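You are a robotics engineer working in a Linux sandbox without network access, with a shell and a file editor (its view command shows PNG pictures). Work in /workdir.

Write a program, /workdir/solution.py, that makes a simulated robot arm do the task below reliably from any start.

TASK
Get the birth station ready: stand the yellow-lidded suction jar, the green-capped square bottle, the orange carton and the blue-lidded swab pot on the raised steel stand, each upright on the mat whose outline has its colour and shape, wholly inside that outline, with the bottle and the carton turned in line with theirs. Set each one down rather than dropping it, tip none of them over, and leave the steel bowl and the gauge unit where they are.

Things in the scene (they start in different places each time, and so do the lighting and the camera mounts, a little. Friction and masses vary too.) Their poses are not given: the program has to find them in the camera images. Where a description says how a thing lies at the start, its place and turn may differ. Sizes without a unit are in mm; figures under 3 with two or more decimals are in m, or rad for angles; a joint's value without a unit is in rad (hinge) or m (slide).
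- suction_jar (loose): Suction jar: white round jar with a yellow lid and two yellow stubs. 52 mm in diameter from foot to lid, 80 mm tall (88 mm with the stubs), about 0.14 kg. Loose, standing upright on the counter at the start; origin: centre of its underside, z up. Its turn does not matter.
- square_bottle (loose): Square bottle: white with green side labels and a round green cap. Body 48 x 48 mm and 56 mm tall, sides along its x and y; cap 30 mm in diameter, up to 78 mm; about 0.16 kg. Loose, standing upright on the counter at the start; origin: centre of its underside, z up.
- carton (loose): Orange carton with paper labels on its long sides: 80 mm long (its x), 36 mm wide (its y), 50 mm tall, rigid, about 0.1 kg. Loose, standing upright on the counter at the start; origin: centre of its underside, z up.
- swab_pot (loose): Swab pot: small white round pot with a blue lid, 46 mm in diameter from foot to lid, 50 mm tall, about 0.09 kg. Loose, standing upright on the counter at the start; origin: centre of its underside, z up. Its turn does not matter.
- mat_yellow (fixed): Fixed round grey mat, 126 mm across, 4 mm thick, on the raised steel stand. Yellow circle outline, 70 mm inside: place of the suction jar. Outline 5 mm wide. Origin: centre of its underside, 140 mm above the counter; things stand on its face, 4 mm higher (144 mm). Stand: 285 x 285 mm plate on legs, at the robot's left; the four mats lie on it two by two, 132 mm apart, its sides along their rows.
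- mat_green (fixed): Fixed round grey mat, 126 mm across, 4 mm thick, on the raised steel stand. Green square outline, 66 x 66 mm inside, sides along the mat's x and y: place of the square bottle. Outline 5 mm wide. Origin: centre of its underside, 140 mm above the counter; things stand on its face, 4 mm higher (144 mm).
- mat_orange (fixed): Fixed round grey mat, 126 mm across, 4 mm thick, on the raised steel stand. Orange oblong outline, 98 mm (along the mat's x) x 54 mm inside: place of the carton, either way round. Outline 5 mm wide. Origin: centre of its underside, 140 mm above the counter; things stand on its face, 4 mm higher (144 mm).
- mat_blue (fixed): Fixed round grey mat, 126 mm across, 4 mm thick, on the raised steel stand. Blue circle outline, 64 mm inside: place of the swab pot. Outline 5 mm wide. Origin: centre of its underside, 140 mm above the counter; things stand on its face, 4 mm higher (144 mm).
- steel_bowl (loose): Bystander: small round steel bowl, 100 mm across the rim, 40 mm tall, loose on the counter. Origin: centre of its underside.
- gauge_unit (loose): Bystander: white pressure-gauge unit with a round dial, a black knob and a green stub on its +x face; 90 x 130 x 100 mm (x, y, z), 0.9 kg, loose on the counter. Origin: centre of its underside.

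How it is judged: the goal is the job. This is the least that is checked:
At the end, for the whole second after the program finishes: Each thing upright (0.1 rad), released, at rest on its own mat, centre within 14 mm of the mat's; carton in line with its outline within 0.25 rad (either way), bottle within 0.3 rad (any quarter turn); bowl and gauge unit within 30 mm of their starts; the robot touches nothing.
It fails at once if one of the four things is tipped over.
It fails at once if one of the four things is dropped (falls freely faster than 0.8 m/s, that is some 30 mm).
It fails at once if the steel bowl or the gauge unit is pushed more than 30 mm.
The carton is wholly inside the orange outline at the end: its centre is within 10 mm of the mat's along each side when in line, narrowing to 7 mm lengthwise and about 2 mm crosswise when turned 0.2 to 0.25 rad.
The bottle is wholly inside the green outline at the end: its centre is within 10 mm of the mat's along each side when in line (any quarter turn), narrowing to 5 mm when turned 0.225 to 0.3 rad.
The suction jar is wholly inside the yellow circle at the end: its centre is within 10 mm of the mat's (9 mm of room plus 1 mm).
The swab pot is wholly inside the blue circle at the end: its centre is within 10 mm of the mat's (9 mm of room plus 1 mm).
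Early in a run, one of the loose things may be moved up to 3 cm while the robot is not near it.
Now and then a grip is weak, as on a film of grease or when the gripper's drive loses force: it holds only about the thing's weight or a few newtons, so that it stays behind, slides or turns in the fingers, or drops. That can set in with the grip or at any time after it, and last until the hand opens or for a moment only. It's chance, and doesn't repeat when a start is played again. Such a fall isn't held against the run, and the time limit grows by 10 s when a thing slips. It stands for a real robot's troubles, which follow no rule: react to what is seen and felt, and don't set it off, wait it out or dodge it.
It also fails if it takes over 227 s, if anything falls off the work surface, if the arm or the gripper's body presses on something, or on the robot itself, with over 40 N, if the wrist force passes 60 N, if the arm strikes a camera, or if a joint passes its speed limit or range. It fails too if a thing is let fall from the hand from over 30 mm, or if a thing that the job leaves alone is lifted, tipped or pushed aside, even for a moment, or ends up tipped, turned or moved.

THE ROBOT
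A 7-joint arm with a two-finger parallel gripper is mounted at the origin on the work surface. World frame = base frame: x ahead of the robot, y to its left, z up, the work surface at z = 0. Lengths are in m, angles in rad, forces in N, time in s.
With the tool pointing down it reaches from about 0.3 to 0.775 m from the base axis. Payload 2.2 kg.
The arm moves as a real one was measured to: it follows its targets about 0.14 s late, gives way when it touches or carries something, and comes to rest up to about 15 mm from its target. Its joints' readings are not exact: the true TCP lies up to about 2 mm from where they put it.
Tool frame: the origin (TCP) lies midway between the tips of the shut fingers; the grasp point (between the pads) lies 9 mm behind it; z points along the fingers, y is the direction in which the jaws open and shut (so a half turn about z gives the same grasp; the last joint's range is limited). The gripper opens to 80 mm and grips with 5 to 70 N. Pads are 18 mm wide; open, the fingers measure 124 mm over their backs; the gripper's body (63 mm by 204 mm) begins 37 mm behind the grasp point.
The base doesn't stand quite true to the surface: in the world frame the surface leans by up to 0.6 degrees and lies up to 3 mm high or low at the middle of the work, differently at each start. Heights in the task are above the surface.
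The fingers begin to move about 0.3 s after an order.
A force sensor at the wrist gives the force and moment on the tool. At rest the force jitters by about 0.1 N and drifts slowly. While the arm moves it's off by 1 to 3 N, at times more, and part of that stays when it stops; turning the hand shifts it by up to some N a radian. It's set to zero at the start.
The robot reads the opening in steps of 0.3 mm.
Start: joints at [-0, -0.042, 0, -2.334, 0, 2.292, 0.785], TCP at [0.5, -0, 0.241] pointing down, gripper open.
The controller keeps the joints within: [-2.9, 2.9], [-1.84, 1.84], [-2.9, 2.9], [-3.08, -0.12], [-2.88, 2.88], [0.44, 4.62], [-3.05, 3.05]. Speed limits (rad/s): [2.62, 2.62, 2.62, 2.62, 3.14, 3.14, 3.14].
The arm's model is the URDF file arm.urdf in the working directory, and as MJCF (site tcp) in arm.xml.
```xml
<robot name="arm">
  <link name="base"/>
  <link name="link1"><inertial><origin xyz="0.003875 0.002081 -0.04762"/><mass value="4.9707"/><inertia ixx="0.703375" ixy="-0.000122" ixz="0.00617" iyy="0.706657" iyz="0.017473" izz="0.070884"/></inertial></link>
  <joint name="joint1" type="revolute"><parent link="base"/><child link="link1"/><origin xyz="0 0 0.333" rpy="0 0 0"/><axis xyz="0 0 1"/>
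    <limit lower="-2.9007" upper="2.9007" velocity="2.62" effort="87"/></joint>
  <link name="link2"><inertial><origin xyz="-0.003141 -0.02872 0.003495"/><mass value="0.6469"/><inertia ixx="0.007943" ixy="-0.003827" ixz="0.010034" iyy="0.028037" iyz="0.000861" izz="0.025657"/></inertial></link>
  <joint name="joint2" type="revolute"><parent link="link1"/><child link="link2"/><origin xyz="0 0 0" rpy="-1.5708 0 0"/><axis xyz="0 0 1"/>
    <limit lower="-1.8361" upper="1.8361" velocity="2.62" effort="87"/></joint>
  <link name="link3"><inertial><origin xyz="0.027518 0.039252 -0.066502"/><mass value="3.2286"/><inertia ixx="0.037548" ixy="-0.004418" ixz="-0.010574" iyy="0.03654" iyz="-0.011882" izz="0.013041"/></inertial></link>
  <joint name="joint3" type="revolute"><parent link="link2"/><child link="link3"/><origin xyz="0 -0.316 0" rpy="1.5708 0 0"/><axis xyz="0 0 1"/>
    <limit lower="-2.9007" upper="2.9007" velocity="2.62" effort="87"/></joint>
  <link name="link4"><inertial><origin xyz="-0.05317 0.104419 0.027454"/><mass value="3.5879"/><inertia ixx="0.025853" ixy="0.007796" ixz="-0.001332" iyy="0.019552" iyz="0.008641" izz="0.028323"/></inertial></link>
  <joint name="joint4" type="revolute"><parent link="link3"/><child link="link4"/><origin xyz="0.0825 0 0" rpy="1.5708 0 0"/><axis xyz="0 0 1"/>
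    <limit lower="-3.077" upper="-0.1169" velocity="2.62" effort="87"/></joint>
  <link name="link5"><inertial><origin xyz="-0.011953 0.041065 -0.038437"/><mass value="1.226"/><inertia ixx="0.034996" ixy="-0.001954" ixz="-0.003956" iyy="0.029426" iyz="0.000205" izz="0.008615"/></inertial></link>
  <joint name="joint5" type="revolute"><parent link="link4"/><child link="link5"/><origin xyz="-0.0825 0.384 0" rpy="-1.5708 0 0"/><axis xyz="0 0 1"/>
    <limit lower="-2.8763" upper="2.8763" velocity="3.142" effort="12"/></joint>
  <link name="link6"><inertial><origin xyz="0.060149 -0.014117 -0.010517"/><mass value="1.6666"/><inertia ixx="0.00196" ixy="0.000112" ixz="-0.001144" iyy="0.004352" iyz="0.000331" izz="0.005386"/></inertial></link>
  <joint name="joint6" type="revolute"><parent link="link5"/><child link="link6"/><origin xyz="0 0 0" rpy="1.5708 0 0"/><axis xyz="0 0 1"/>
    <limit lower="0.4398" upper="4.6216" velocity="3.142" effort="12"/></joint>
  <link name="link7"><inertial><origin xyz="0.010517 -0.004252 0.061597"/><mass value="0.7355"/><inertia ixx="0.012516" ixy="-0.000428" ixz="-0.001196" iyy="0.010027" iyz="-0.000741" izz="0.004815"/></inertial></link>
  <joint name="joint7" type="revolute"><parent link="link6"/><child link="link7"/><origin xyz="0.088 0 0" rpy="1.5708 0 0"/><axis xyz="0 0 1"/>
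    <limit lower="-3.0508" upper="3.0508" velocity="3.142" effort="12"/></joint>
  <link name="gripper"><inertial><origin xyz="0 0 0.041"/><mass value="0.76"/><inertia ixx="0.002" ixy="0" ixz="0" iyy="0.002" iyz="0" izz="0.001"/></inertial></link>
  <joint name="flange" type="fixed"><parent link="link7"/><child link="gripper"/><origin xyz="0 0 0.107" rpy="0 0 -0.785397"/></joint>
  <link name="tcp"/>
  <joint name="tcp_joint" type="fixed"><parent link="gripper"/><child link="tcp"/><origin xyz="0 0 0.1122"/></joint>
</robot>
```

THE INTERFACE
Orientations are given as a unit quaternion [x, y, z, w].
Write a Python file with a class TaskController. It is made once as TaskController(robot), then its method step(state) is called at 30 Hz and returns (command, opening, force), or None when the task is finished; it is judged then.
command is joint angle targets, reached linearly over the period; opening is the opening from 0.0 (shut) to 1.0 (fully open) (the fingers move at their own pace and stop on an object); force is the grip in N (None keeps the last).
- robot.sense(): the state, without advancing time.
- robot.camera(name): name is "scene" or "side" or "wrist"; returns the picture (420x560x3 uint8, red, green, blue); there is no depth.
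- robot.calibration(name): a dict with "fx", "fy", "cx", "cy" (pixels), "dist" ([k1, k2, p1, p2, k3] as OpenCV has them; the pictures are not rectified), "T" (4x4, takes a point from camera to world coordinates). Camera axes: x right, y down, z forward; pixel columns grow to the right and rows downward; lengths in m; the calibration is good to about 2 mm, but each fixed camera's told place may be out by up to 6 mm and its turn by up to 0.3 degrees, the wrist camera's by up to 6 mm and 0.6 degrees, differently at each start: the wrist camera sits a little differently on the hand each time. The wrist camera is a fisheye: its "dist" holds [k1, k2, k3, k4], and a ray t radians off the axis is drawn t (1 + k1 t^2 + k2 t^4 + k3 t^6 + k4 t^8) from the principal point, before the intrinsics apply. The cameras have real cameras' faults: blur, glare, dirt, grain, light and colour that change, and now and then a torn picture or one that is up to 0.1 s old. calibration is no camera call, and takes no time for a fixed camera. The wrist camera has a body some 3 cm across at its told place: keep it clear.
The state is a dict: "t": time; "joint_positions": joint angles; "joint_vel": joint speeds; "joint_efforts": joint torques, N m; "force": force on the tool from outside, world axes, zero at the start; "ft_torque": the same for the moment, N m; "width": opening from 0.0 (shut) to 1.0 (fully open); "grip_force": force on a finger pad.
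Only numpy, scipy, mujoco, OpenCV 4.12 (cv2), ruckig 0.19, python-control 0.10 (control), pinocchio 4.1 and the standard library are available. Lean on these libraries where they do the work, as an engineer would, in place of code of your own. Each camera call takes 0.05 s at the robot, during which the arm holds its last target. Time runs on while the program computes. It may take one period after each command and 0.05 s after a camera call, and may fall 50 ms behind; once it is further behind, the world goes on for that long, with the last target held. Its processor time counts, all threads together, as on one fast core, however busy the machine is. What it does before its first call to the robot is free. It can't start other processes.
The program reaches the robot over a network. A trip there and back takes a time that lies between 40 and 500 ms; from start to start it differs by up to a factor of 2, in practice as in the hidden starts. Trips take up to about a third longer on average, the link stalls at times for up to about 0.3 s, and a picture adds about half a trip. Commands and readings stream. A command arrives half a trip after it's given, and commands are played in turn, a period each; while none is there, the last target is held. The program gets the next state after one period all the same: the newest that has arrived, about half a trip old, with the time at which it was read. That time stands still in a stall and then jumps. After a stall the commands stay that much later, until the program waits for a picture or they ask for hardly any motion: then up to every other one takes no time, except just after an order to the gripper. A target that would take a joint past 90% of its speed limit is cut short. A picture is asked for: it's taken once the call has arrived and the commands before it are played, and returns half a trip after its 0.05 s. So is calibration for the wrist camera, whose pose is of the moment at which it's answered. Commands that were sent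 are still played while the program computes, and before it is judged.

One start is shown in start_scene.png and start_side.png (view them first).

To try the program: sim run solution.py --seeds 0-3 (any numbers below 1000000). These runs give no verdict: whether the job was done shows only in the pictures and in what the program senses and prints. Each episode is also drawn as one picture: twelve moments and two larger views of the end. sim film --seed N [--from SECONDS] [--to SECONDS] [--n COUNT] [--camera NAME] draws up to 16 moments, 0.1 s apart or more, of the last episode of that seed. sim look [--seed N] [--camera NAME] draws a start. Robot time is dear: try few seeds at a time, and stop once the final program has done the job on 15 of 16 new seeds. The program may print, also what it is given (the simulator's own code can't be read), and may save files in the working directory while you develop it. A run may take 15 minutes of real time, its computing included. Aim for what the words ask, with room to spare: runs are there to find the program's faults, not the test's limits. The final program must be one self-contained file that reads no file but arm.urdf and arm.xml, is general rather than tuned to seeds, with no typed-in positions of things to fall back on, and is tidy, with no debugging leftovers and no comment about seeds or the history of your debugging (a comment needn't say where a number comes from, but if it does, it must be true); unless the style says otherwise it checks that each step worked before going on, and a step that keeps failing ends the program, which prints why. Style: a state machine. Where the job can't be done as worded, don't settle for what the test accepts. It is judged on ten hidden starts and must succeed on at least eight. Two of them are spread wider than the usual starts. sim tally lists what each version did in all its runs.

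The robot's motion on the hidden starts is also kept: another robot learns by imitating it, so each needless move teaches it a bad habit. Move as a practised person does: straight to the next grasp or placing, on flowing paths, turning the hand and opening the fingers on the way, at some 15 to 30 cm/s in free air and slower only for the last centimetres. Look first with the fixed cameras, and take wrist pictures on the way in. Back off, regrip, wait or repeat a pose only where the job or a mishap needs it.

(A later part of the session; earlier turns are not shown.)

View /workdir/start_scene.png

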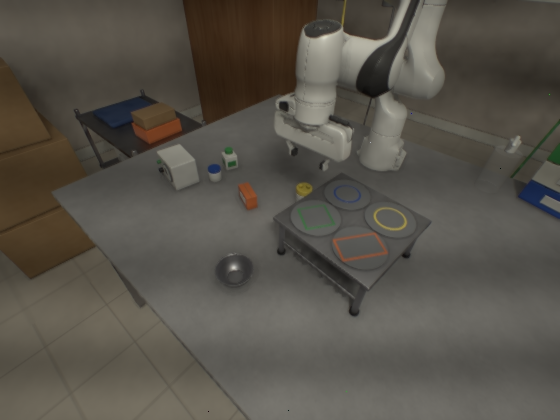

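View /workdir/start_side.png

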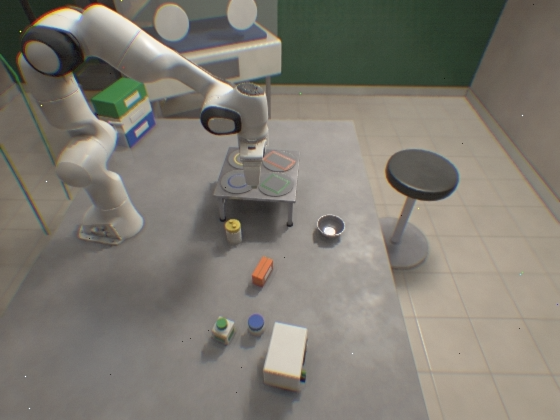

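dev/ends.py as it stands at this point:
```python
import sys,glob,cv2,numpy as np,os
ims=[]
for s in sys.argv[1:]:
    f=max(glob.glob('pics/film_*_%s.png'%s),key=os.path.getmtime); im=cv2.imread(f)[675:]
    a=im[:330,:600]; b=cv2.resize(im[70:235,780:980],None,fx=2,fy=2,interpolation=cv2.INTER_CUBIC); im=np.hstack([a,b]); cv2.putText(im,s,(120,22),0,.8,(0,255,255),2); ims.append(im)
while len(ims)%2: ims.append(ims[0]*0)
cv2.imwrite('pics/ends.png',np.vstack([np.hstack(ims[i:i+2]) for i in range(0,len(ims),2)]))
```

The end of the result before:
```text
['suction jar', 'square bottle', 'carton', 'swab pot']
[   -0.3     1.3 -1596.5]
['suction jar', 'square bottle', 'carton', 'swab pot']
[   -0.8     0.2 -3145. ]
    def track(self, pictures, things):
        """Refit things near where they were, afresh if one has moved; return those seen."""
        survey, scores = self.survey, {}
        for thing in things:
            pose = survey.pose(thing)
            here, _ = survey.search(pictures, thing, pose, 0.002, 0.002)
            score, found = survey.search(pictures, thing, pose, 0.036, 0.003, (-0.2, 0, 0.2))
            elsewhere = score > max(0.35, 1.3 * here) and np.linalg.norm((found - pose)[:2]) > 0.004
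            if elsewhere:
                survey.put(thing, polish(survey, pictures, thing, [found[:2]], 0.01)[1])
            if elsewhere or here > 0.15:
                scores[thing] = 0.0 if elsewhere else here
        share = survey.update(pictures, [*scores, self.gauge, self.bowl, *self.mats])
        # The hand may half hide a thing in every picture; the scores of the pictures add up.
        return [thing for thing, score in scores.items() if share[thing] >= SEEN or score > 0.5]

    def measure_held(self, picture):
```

```bash
cd /workdir && export OMP_NUM_THREADS=1 && sim run solution.py --seeds 116-119 | grep -v drawn; python dev/ends.py 116 117 118 119
```

View /workdir/pics/ends.png

```text
seed 116: ran (57.01 s, 0.86 s of it while the program computed)
  peaks (forces smoothed over 0.04 s; joint_speed as a share of its limit): {'wrist_N': 7.51, 'joint_speed': 0.31}
  printed:
    Done: all four stand inside their outlines (mm to spare: suction jar 7.2, square bottle 8.0, carton 8.7, swab pot 7.7).
seed 117: ran (48.58 s, 0.47 s of it while the program computed)
  peaks (forces smoothed over 0.04 s; joint_speed as a share of its limit): {'wrist_N': 5.24, 'joint_speed': 0.45}
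  printed:
    Done: all four stand inside their outlines (mm to spare: suction jar 7.5, square bottle 7.3, carton 7.6, swab pot 7.6).
seed 118: ran (51.18 s, 0.97 s of it while the program computed)
  peaks (forces smoothed over 0.04 s; joint_speed as a share of its limit): {'wrist_N': 7.37, 'joint_speed': 0.28}
  printed:
    21.8 s: the square bottle can't be made out in the hand
    Done: all four stand inside their outlines (mm to spare: suction jar 8.8, square bottle 6.9, carton 8.5, swab pot 8.8).
seed 119: ran (60.86 s, 0.64 s of it while the program computed)
  peaks (forces smoothed over 0.04 s; joint_speed as a share of its limit): {'wrist_N': 4.54, 'joint_speed': 0.29}
  printed:
    21.2 s: the grip on the carton is weak
    Done: all four stand inside their outlines (mm to spare: suction jar 8.6, square bottle 8.5, carton 7.2, swab pot 8.4).
4 run
```

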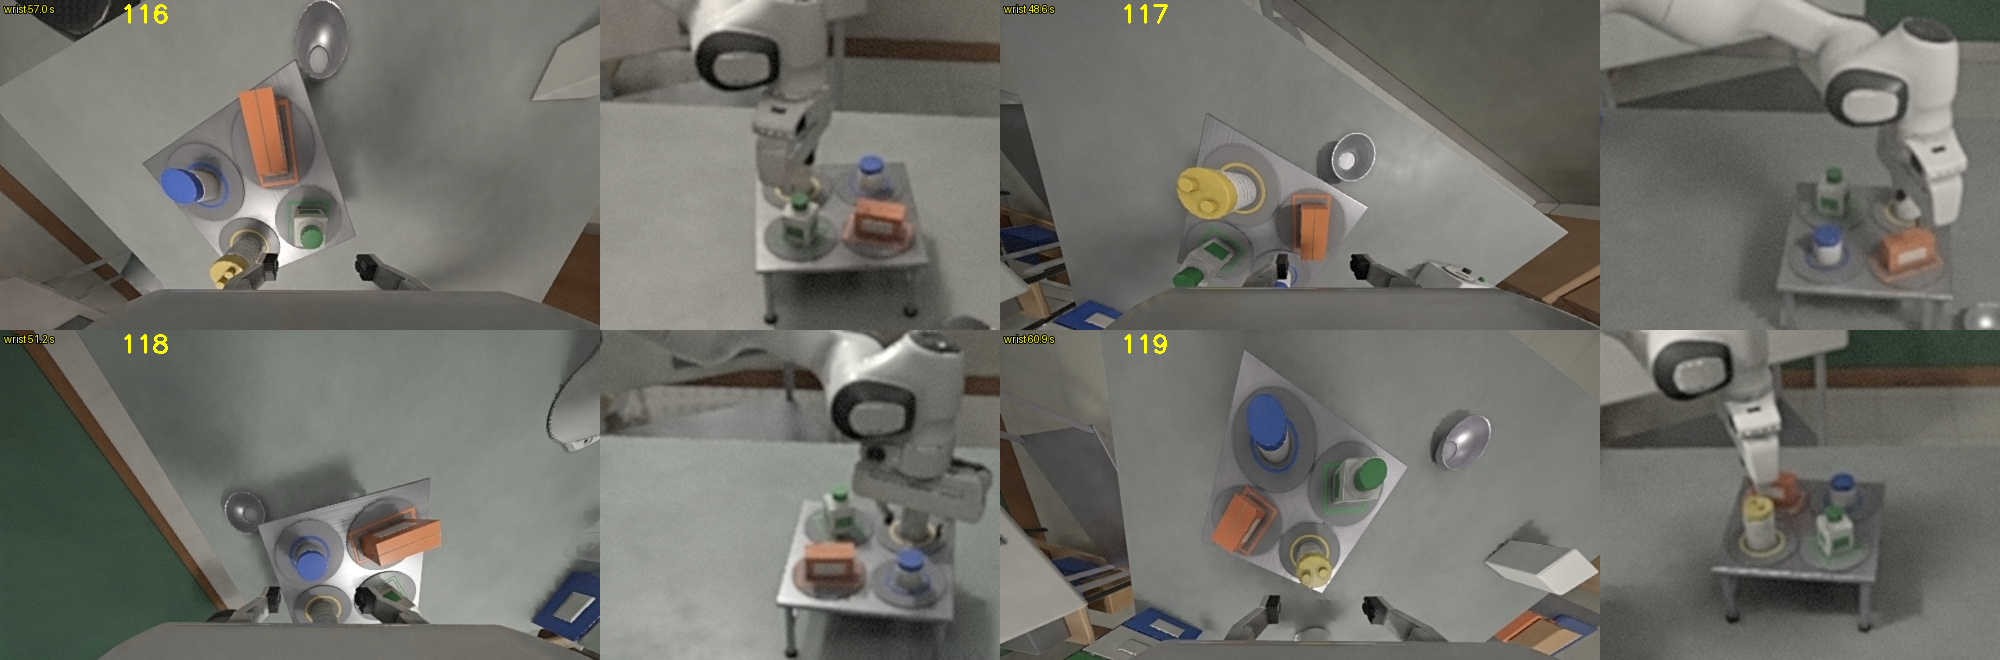

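```bash
cd /workdir && export OMP_NUM_THREADS=1 && sim film --seed 118 --from 20.8 --to 24.2 --n 4 --camera wrist; sim run solution.py --seeds 120-123 | grep -v drawn; python dev/ends.py 120 121 122 123
```

View /workdir/pics/ends.png

View /workdir/pics/part_3_118.png

```text
picture: /workdir/pics/part_3_118.png
seed 120: ran (54.15 s, 1.0 s of it while the program computed)
  peaks (forces smoothed over 0.04 s; joint_speed as a share of its limit): {'wrist_N': 6.1, 'joint_speed': 0.44}
  printed:
    41.3 s: the grip on the square bottle is weak
    Done: all four stand inside their outlines (mm to spare: suction jar 8.1, square bottle 8.2, carton 7.1, swab pot 8.0).
seed 121: ran (63.82 s, 1.17 s of it while the program computed)
  peaks (forces smoothed over 0.04 s; joint_speed as a share of its limit): {'wrist_N': 5.49, 'joint_speed': 0.52}
  printed:
    6.8 s: the carton needs another grip
    Done: all four stand inside their outlines (mm to spare: suction jar 7.6, square bottle 7.2, carton 6.9, swab pot 7.6).
seed 122: ran (49.83 s, 0.41 s of it while the program computed)
  peaks (forces smoothed over 0.04 s; joint_speed as a share of its limit): {'wrist_N': 5.44, 'joint_speed': 0.38}
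  printed:
    Done: all four stand inside their outlines (mm to spare: suction jar 7.0, square bottle 7.8, carton 7.3, swab pot 8.0).
seed 123: ran (54.89 s, 0.96 s of it while the program computed)
  peaks (forces smoothed over 0.04 s; joint_speed as a share of its limit): {'wrist_N': 4.88, 'joint_speed': 0.48}
  printed:
    Done: all four stand inside their outlines (mm to spare: suction jar 6.7, square bottle 7.9, carton 8.5, swab pot 7.8).
4 run
```

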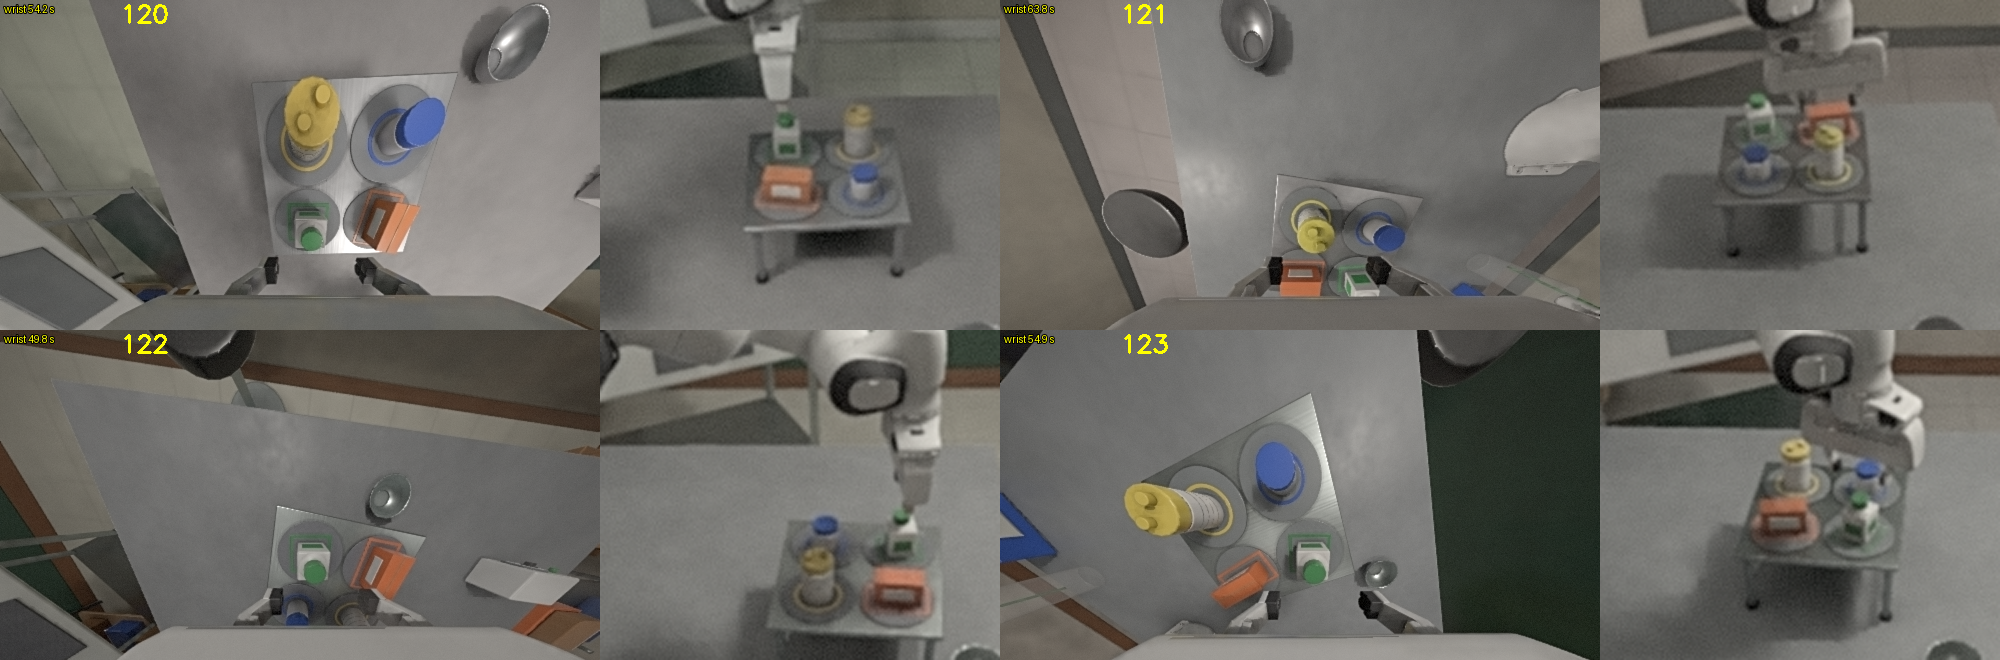

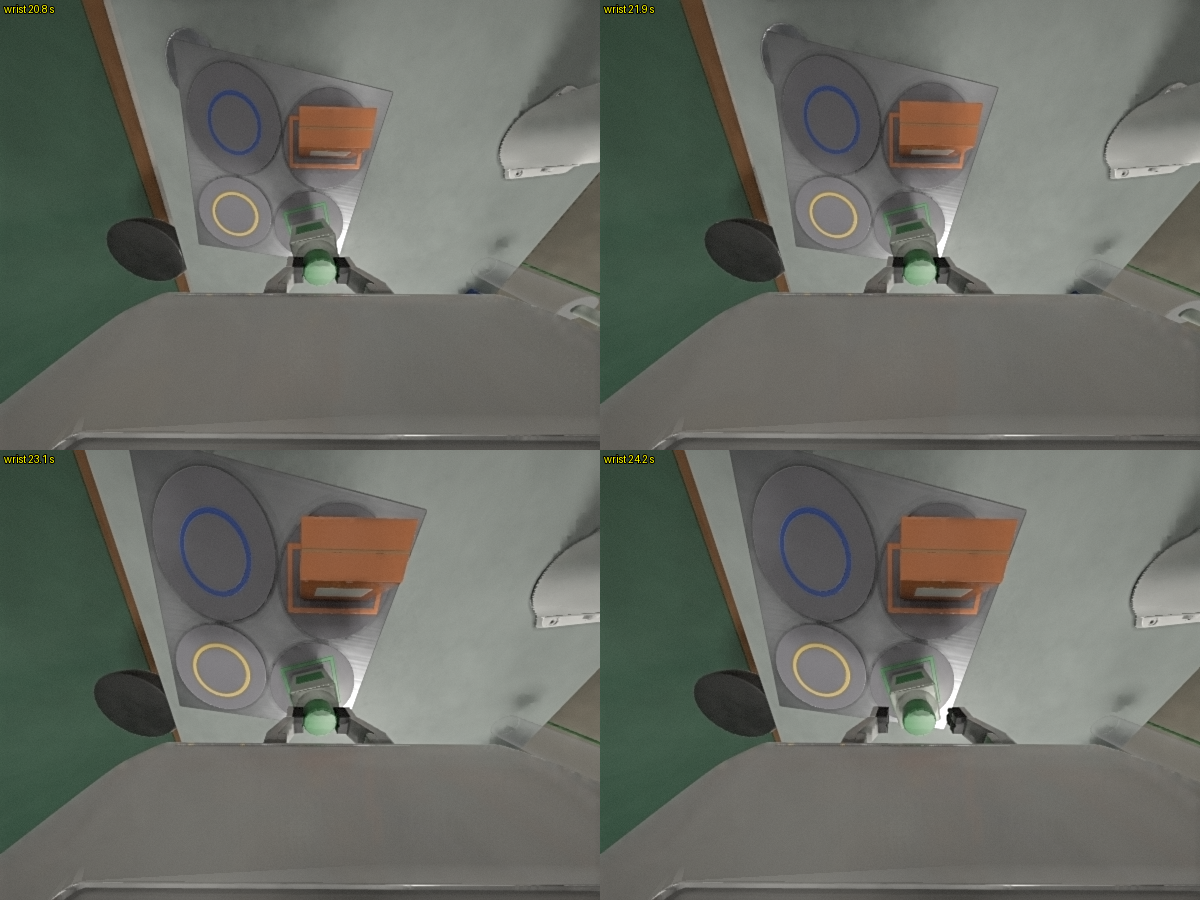

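```bash
cd /workdir && export OMP_NUM_THREADS=1 && sim run solution.py --seeds 124-127 | grep -v drawn; python dev/ends.py 124 125 126 127
```

View /workdir/pics/ends.png

```text
seed 124: ran (59.08 s, 0.86 s of it while the program computed)
  peaks (forces smoothed over 0.04 s; joint_speed as a share of its limit): {'wrist_N': 5.72, 'joint_speed': 0.29}
  printed:
    Done: all four stand inside their outlines (mm to spare: suction jar 7.8, square bottle 8.4, carton 6.9, swab pot 8.1).
seed 125: ran (49.88 s, 0.95 s of it while the program computed)
  peaks (forces smoothed over 0.04 s; joint_speed as a share of its limit): {'wrist_N': 5.98, 'joint_speed': 0.5}
  printed:
    Done: all four stand inside their outlines (mm to spare: suction jar 8.0, square bottle 8.5, carton 6.7, swab pot 8.4).
seed 126: ran (50.48 s, 0.88 s of it while the program computed)
  peaks (forces smoothed over 0.04 s; joint_speed as a share of its limit): {'wrist_N': 4.88, 'joint_speed': 0.37}
  printed:
    39.1 s: the grip on the square bottle is weak
    Done: all four stand inside their outlines (mm to spare: suction jar 3.5, square bottle 8.0, carton 8.2, swab pot 8.7).
seed 127: ran (51.57 s, 0.79 s of it while the program computed)
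  peaks (forces smoothed over 0.04 s; joint_speed as a share of its limit): {'wrist_N': 6.25, 'joint_speed': 0.28}
  printed:
    Done: all four stand inside their outlines (mm to spare: suction jar 8.4, square bottle 7.6, carton 3.1, swab pot 7.9).
4 run
```

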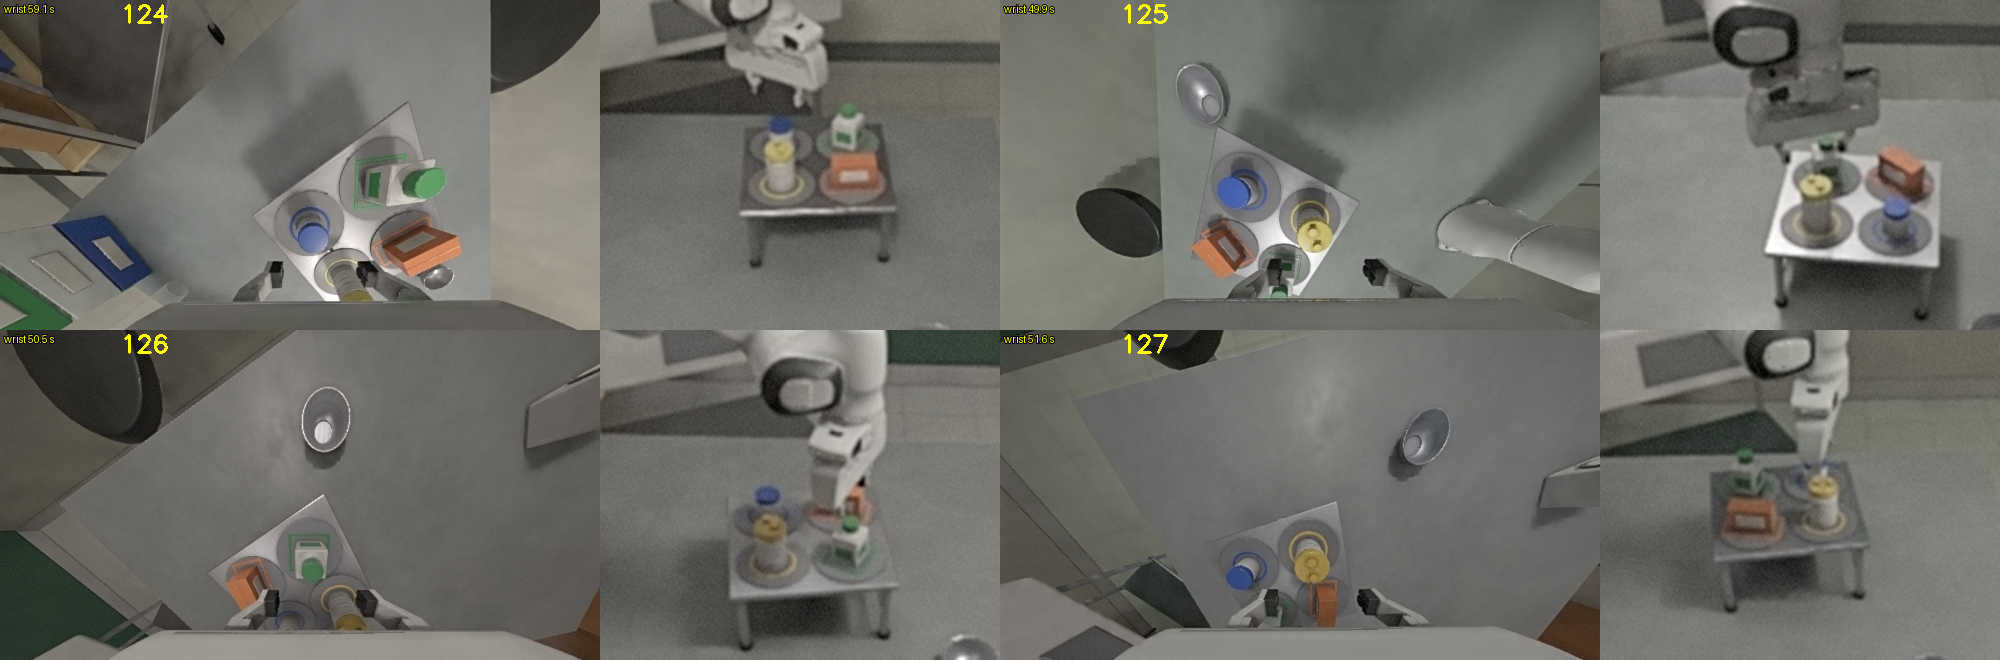

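```bash
cd /workdir && sim film --seed 126 --from 8 --to 38 --n 16 --camera wrist; sim film --seed 127 --from 8 --to 51 --n 16 --camera wrist
```

View /workdir/pics/part_4_126.png

View /workdir/pics/part_5_127.png

```text
picture: /workdir/pics/part_4_126.png
picture: /workdir/pics/part_5_127.png
```

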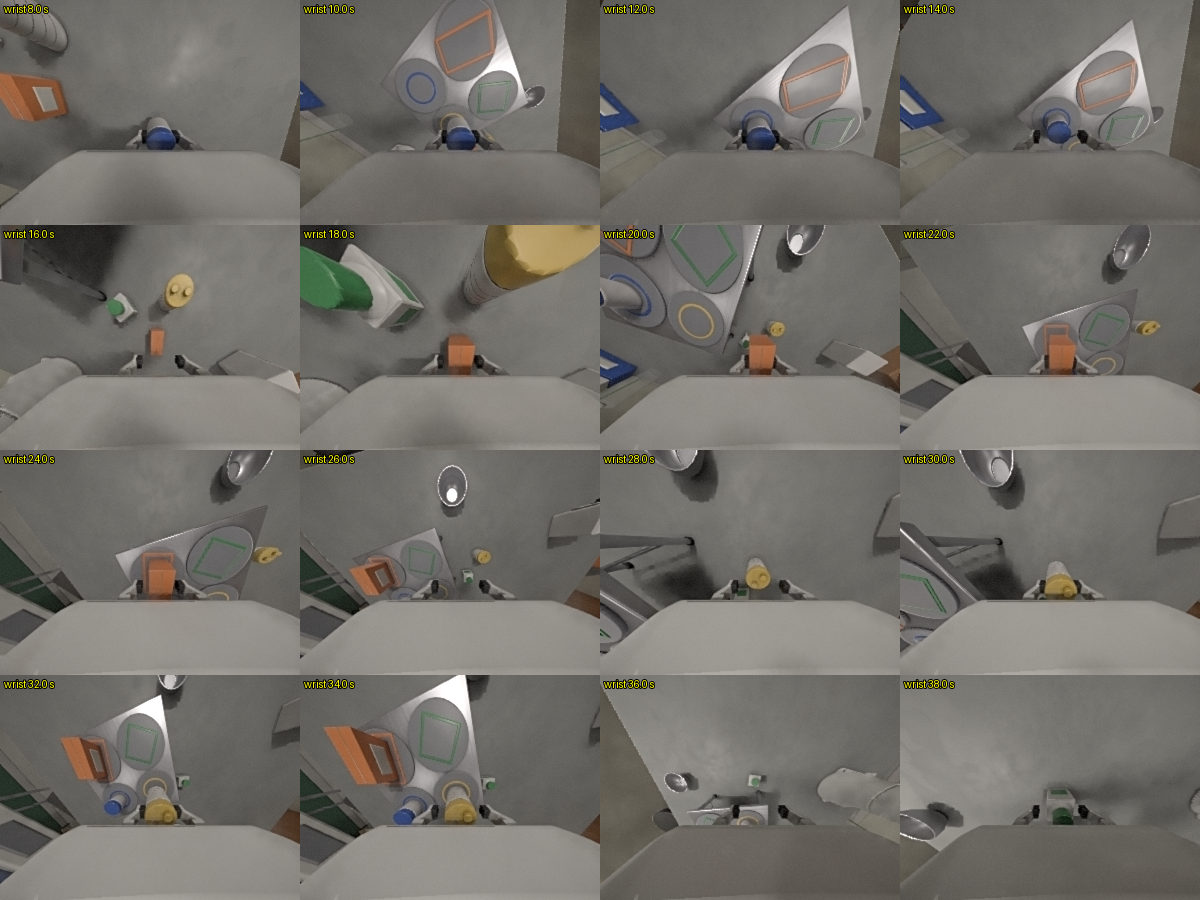

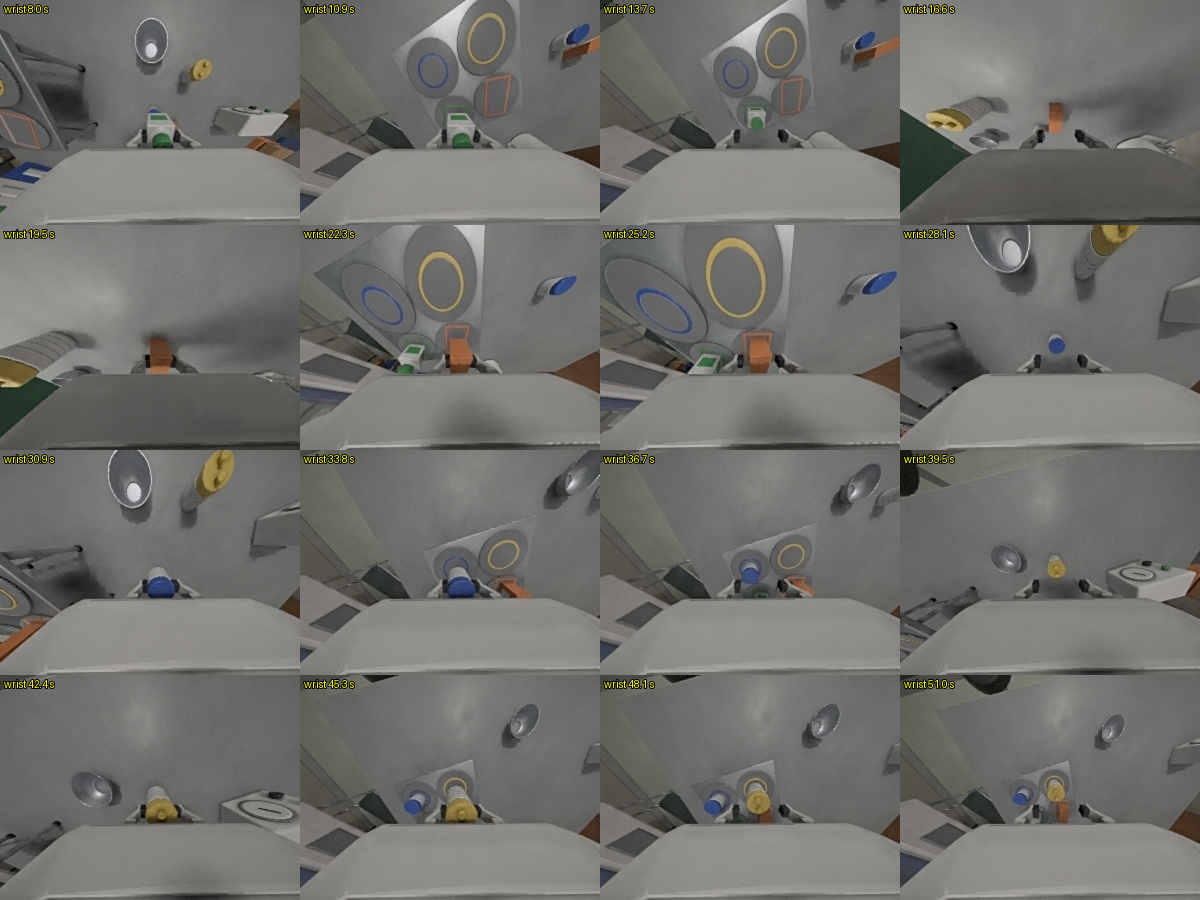

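```bash
cd /workdir && sim film --seed 126 --from 33.6 --to 35.4 --n 4 --camera wrist; sim film --seed 127 --from 24 --to 25.8 --n 4 --camera wrist; python - <<'EOF'
import cv2,numpy as np
rows=[]
for f in('pics/part_6_126.png','pics/part_7_127.png'):
    im=cv2.imread(f); rows.append(np.hstack([cv2.resize(im[y+160:y+310,x+240:x+390],None,fx=3.2,fy=3.2,interpolation=cv2.INTER_CUBIC) for y in(0,450) for x in(0,600)]))
cv2.imwrite('pics/a.png',np.vstack(rows))
EOF
```

View /workdir/pics/a.png

```text
picture: /workdir/pics/part_6_126.png
picture: /workdir/pics/part_7_127.png
```

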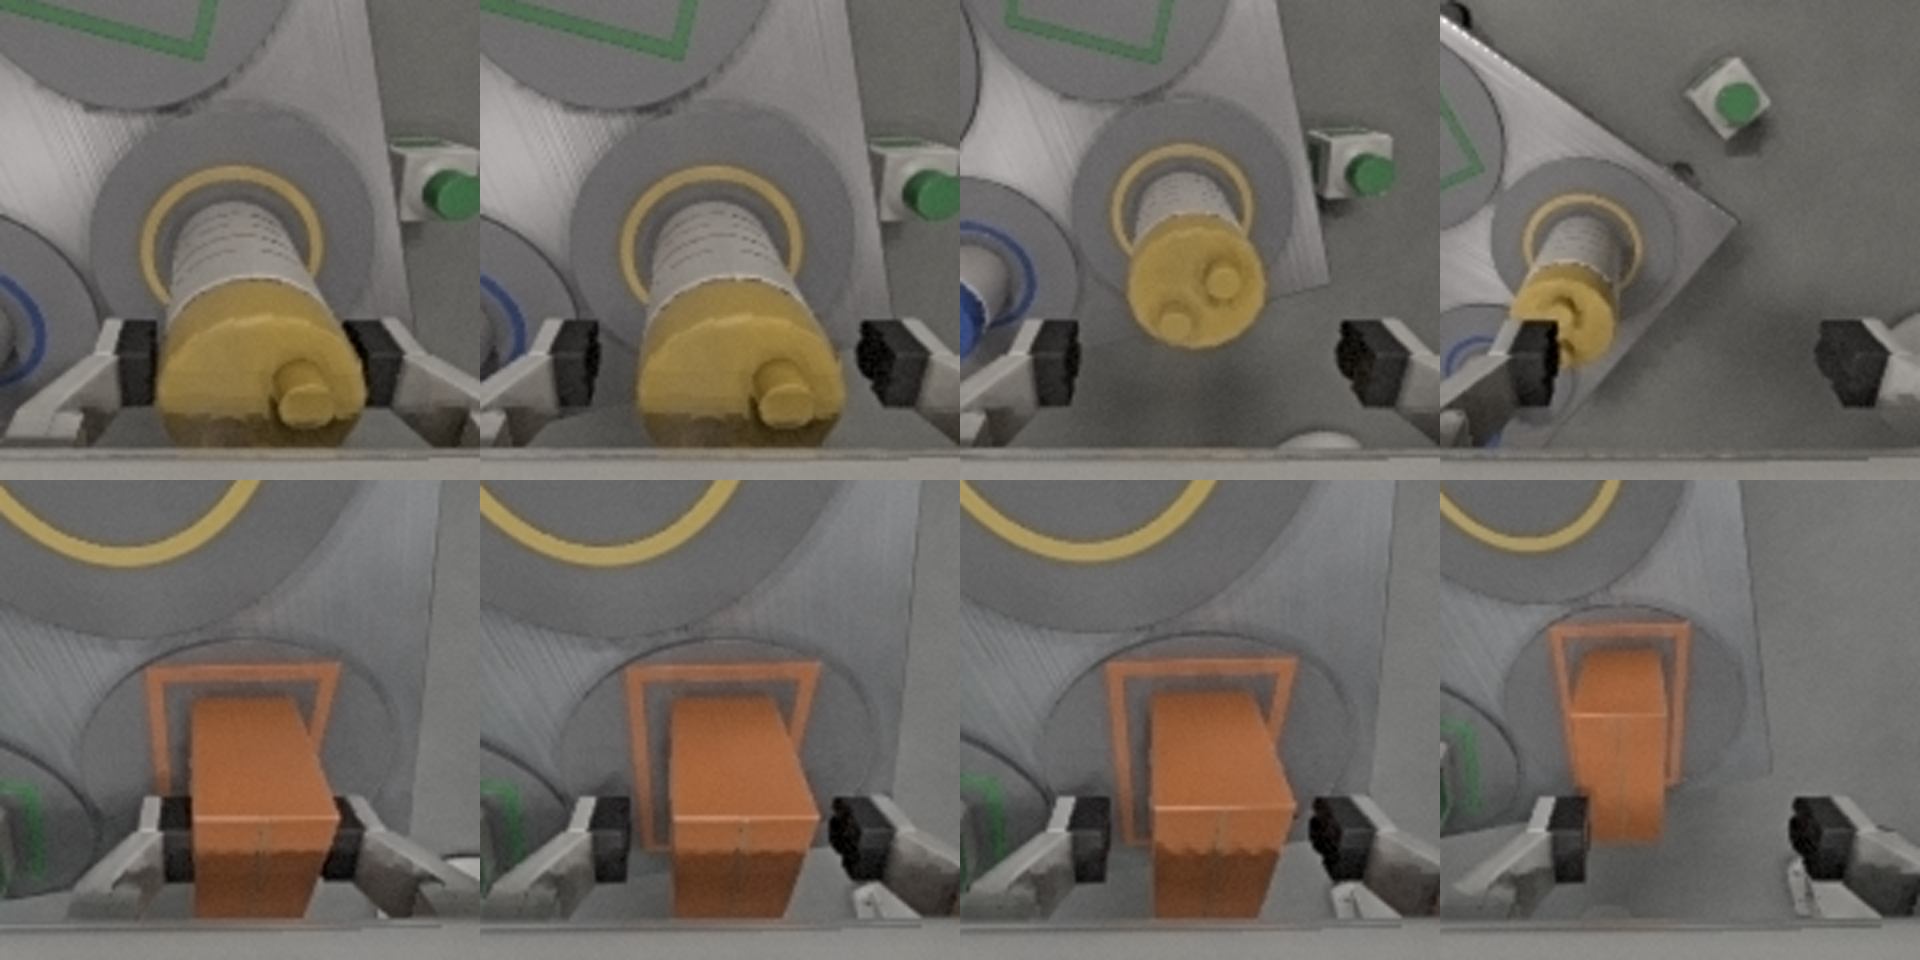

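```bash
cd /workdir && sim film --seed 126 --from 44 --to 50.4 --n 4 --camera wrist; sim film --seed 127 --from 48.6 --to 51.5 --n 4 --camera wrist; python - <<'EOF'
import cv2,numpy as np
rows=[]
for f in('pics/part_8_126.png','pics/part_9_127.png'):
    im=cv2.imread(f); rows.append(np.hstack([cv2.resize(im[y+180:y+310,x+270:x+400],None,fx=3.6,fy=3.6,interpolation=cv2.INTER_CUBIC) for y in(0,450) for x in(0,600)]))
cv2.imwrite('pics/a.png',np.vstack(rows))
EOF
```

View /workdir/pics/a.png

```text
picture: /workdir/pics/part_8_126.png
picture: /workdir/pics/part_9_127.png
```

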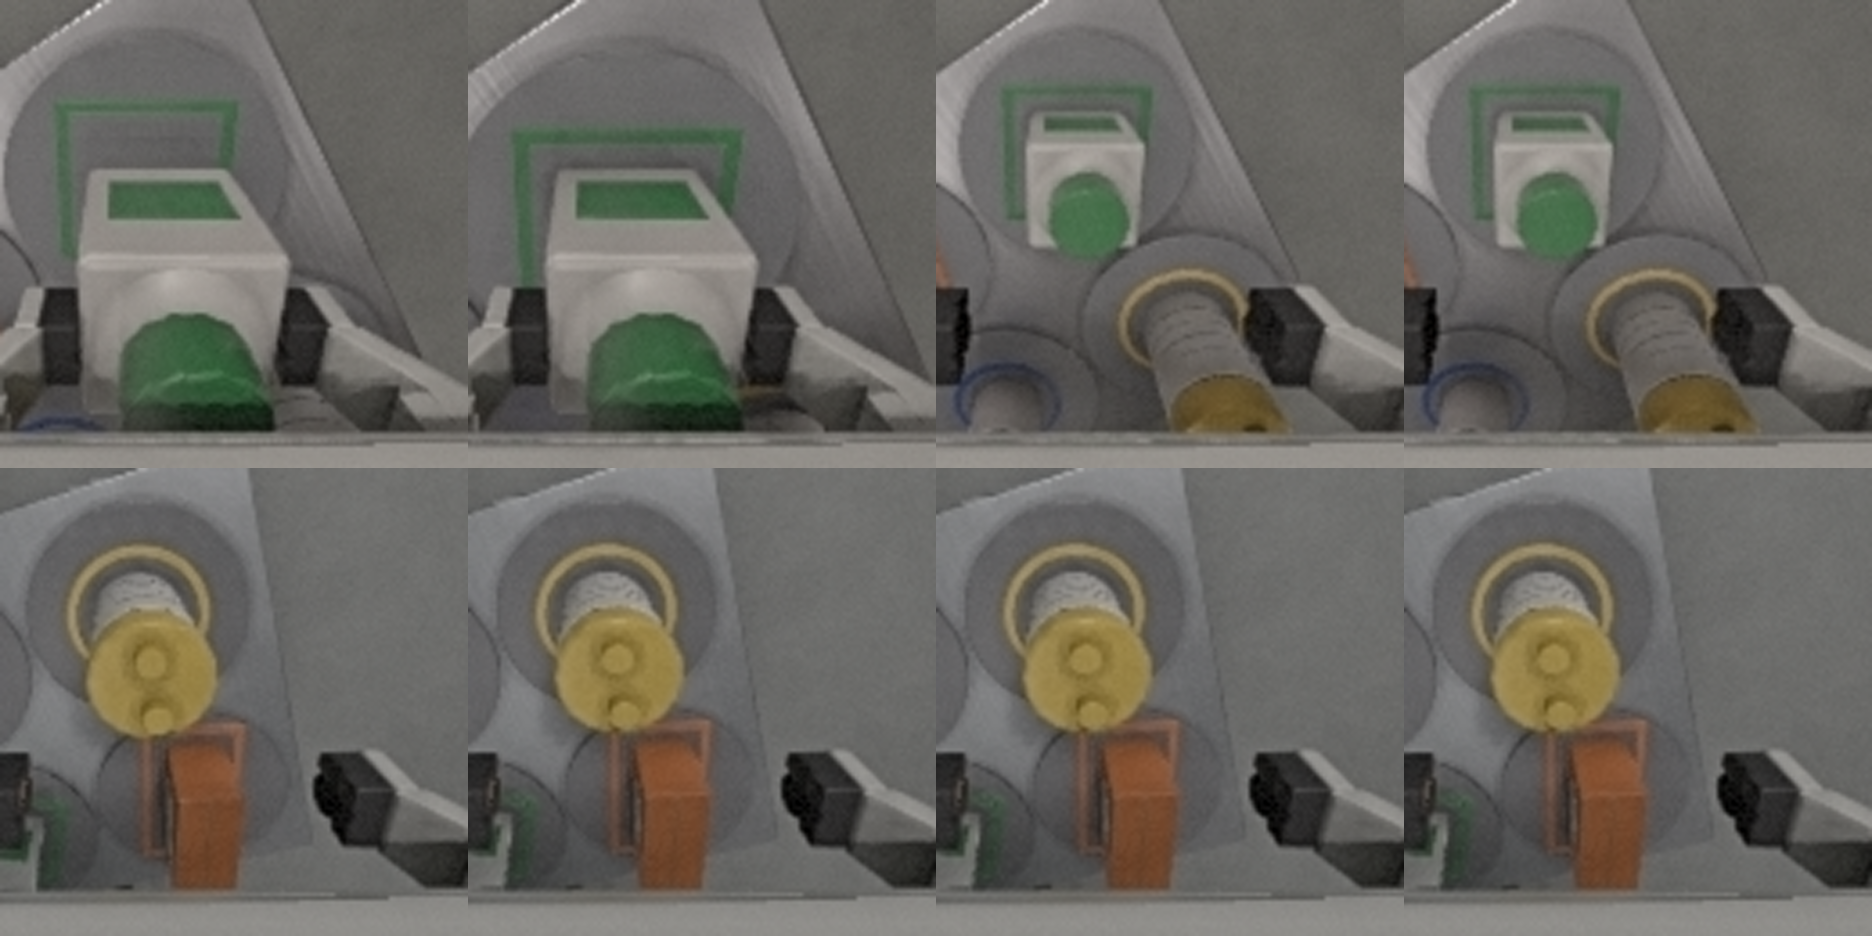

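```bash
cd /workdir && export OMP_NUM_THREADS=1 && sim run solution.py --seeds 128-131 | grep -v drawn; python dev/ends.py 128 129 130 131; sim tally
```

View /workdir/pics/ends.png

```text
seed 128: ran (51.06 s, 0.78 s of it while the program computed)
  peaks (forces smoothed over 0.04 s; joint_speed as a share of its limit): {'wrist_N': 4.65, 'joint_speed': 0.43}
  printed:
    Done: all four stand inside their outlines (mm to spare: suction jar 7.3, square bottle 7.5, carton 6.9, swab pot 8.4).
seed 129: ran (51.09 s, 0.94 s of it while the program computed)
  peaks (forces smoothed over 0.04 s; joint_speed as a share of its limit): {'wrist_N': 5.66, 'joint_speed': 0.48}
  printed:
    28.7 s: the grip on the carton is weak
    Done: all four stand inside their outlines (mm to spare: suction jar 4.7, square bottle 7.9, carton 7.5, swab pot 8.0).
seed 130: ran (54.84 s, 0.72 s of it while the program computed)
  peaks (forces smoothed over 0.04 s; joint_speed as a share of its limit): {'wrist_N': 5.25, 'joint_speed': 0.29}
  printed:
    16.8 s: the grip on the suction jar is weak
    30.8 s: the grip on the carton is weak
    Done: all four stand inside their outlines (mm to spare: suction jar 7.9, square bottle 8.2, carton 7.6, swab pot 8.1).
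seed 131: ran (55.92 s, 0.97 s of it while the program computed)
  peaks (forces smoothed over 0.04 s; joint_speed as a share of its limit): {'wrist_N': 5.69, 'joint_speed': 0.46}
  printed:
    Done: all four stand inside their outlines (mm to spare: suction jar 7.8, square bottle 8.1, carton 7.1, swab pot 8.7).
4 run
versions 1-2: 10 runs
version 3, dev/run.py: 2 runs, on seeds 0-1; peak wrist force 8 N, highest fall 0 mm, largest shift of a thing to be left alone 0 mm
version 4, dev/probe2.py: 28 runs, on seeds 8-35; peak wrist force 0 N, highest fall 0 mm, largest shift of a thing to be left alone 0 mm
version 5, dev/run.py: 4 runs, on seeds 4-7; peak wrist force 6 N, highest fall 0 mm, largest shift of a thing to be left alone 0 mm
version 6, dev/run.py: 4 runs, on seeds 9,13,33,35; peak wrist force 6 N, highest fall 0 mm, largest shift of a thing to be left alone 0 mm
version 7, dev/run.py: 3 runs, on seeds 8,11,15; peak wrist force 66 N, highest fall 121 mm, largest shift of a thing to be left alone 4 mm
version 8, dev/run.py: 2 runs, on seeds 8,11; peak wrist force 9 N, highest fall 116 mm, largest shift of a thing to be left alone 0 mm
version 9, dev/run.py: 4 runs, on seeds 9,13,21,33; peak wrist force 6 N, highest fall 6 mm, largest shift of a thing to be left alone 0 mm
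version 10, solution.py: 4 runs, on seeds 100-103; peak wrist force 6 N, highest fall 0 mm, largest shift of a thing to be left alone 0 mm
version 11, dev/run.py: 2 runs, on seeds 100,102; peak wrist force 6 N, highest fall 0 mm, largest shift of a thing to be left alone 0 mm
version 12, solution.py: 12 runs, on seeds 104-115; peak wrist force 7 N, highest fall 0 mm, largest shift of a thing to be left alone 0 mm
version 13, dev/run.py: 1 runs, on seeds 114; peak wrist force 6 N, highest fall 0 mm, largest shift of a thing to be left alone 0 mm
version 14, solution.py as it stands: 16 runs, on seeds 116-131; peak wrist force 8 N, highest fall 0 mm, largest shift of a thing to be left alone 0 mm
```

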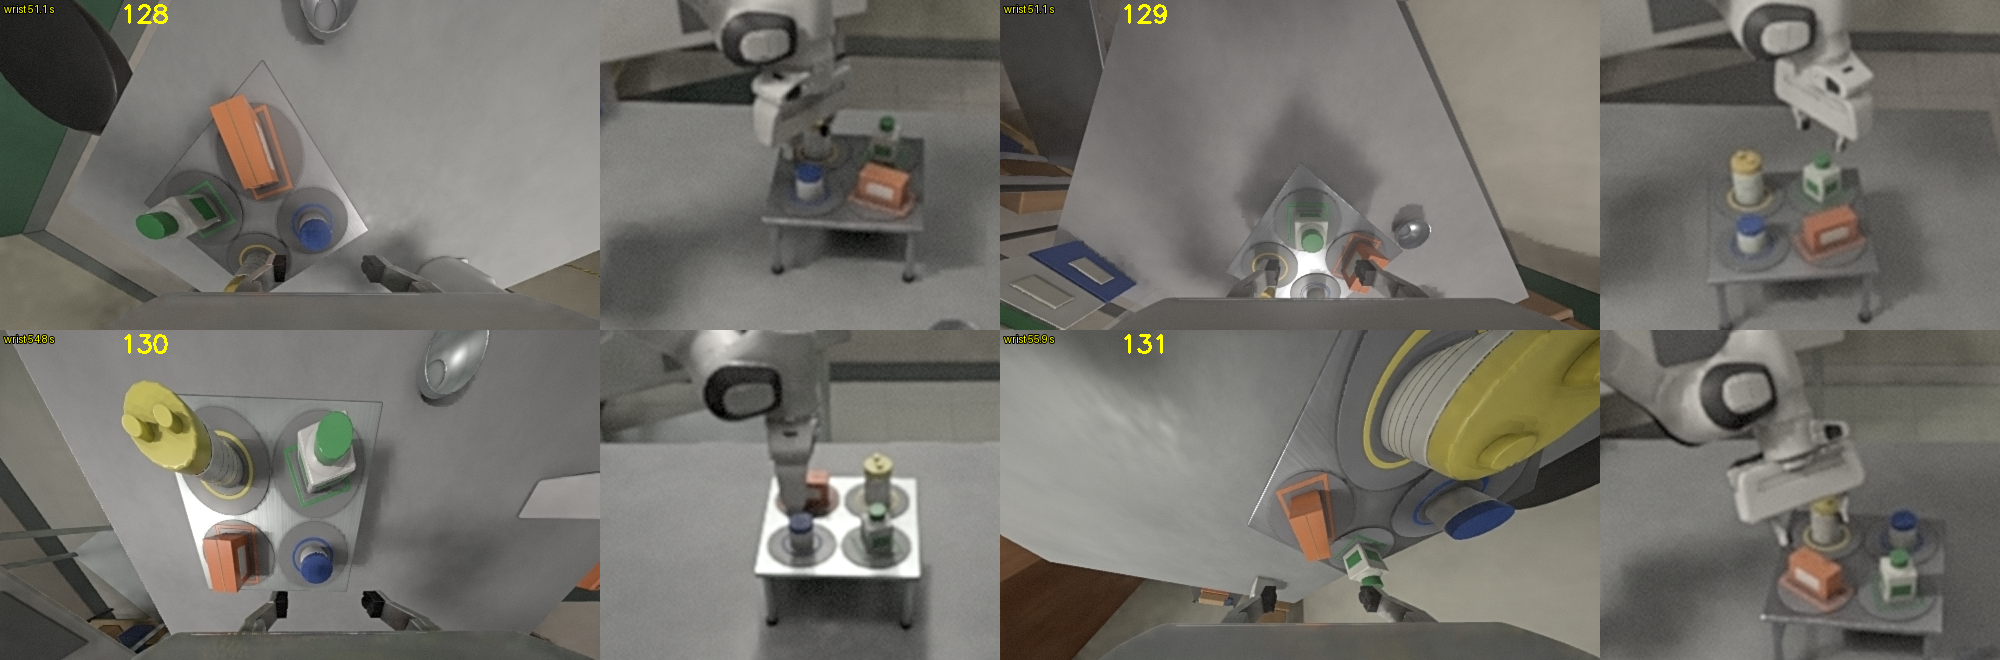

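```bash
cd /workdir && grep -niE "seed|debug|todo:|pickle|open\(|imwrite|fixme" solution.py; grep -n "print(\|from_xml" solution.py; wc -l solution.py; sim tally | tail -1
```

```text
1139:    for thing in todo:
1748:        if thing in self.todo:
1751:        if self.todo:
1782:        if self.missing or self.todo:
791:        self.model = mujoco.MjModel.from_xml_path("arm.xml")
1331:            print(f"Done: all four stand inside their outlines (mm to spare: {', '.join(spare)}).")
1333:            print(f"Stopped in {state.name}: {reason}.")
1340:        print(f"{self.sensed['t']:.1f} s: {trouble}")
1785 solution.py
version 14, solution.py as it stands: 16 runs, on seeds 116-131; peak wrist force 8 N, highest fall 0 mm, largest shift of a thing to be left alone 0 mm
```

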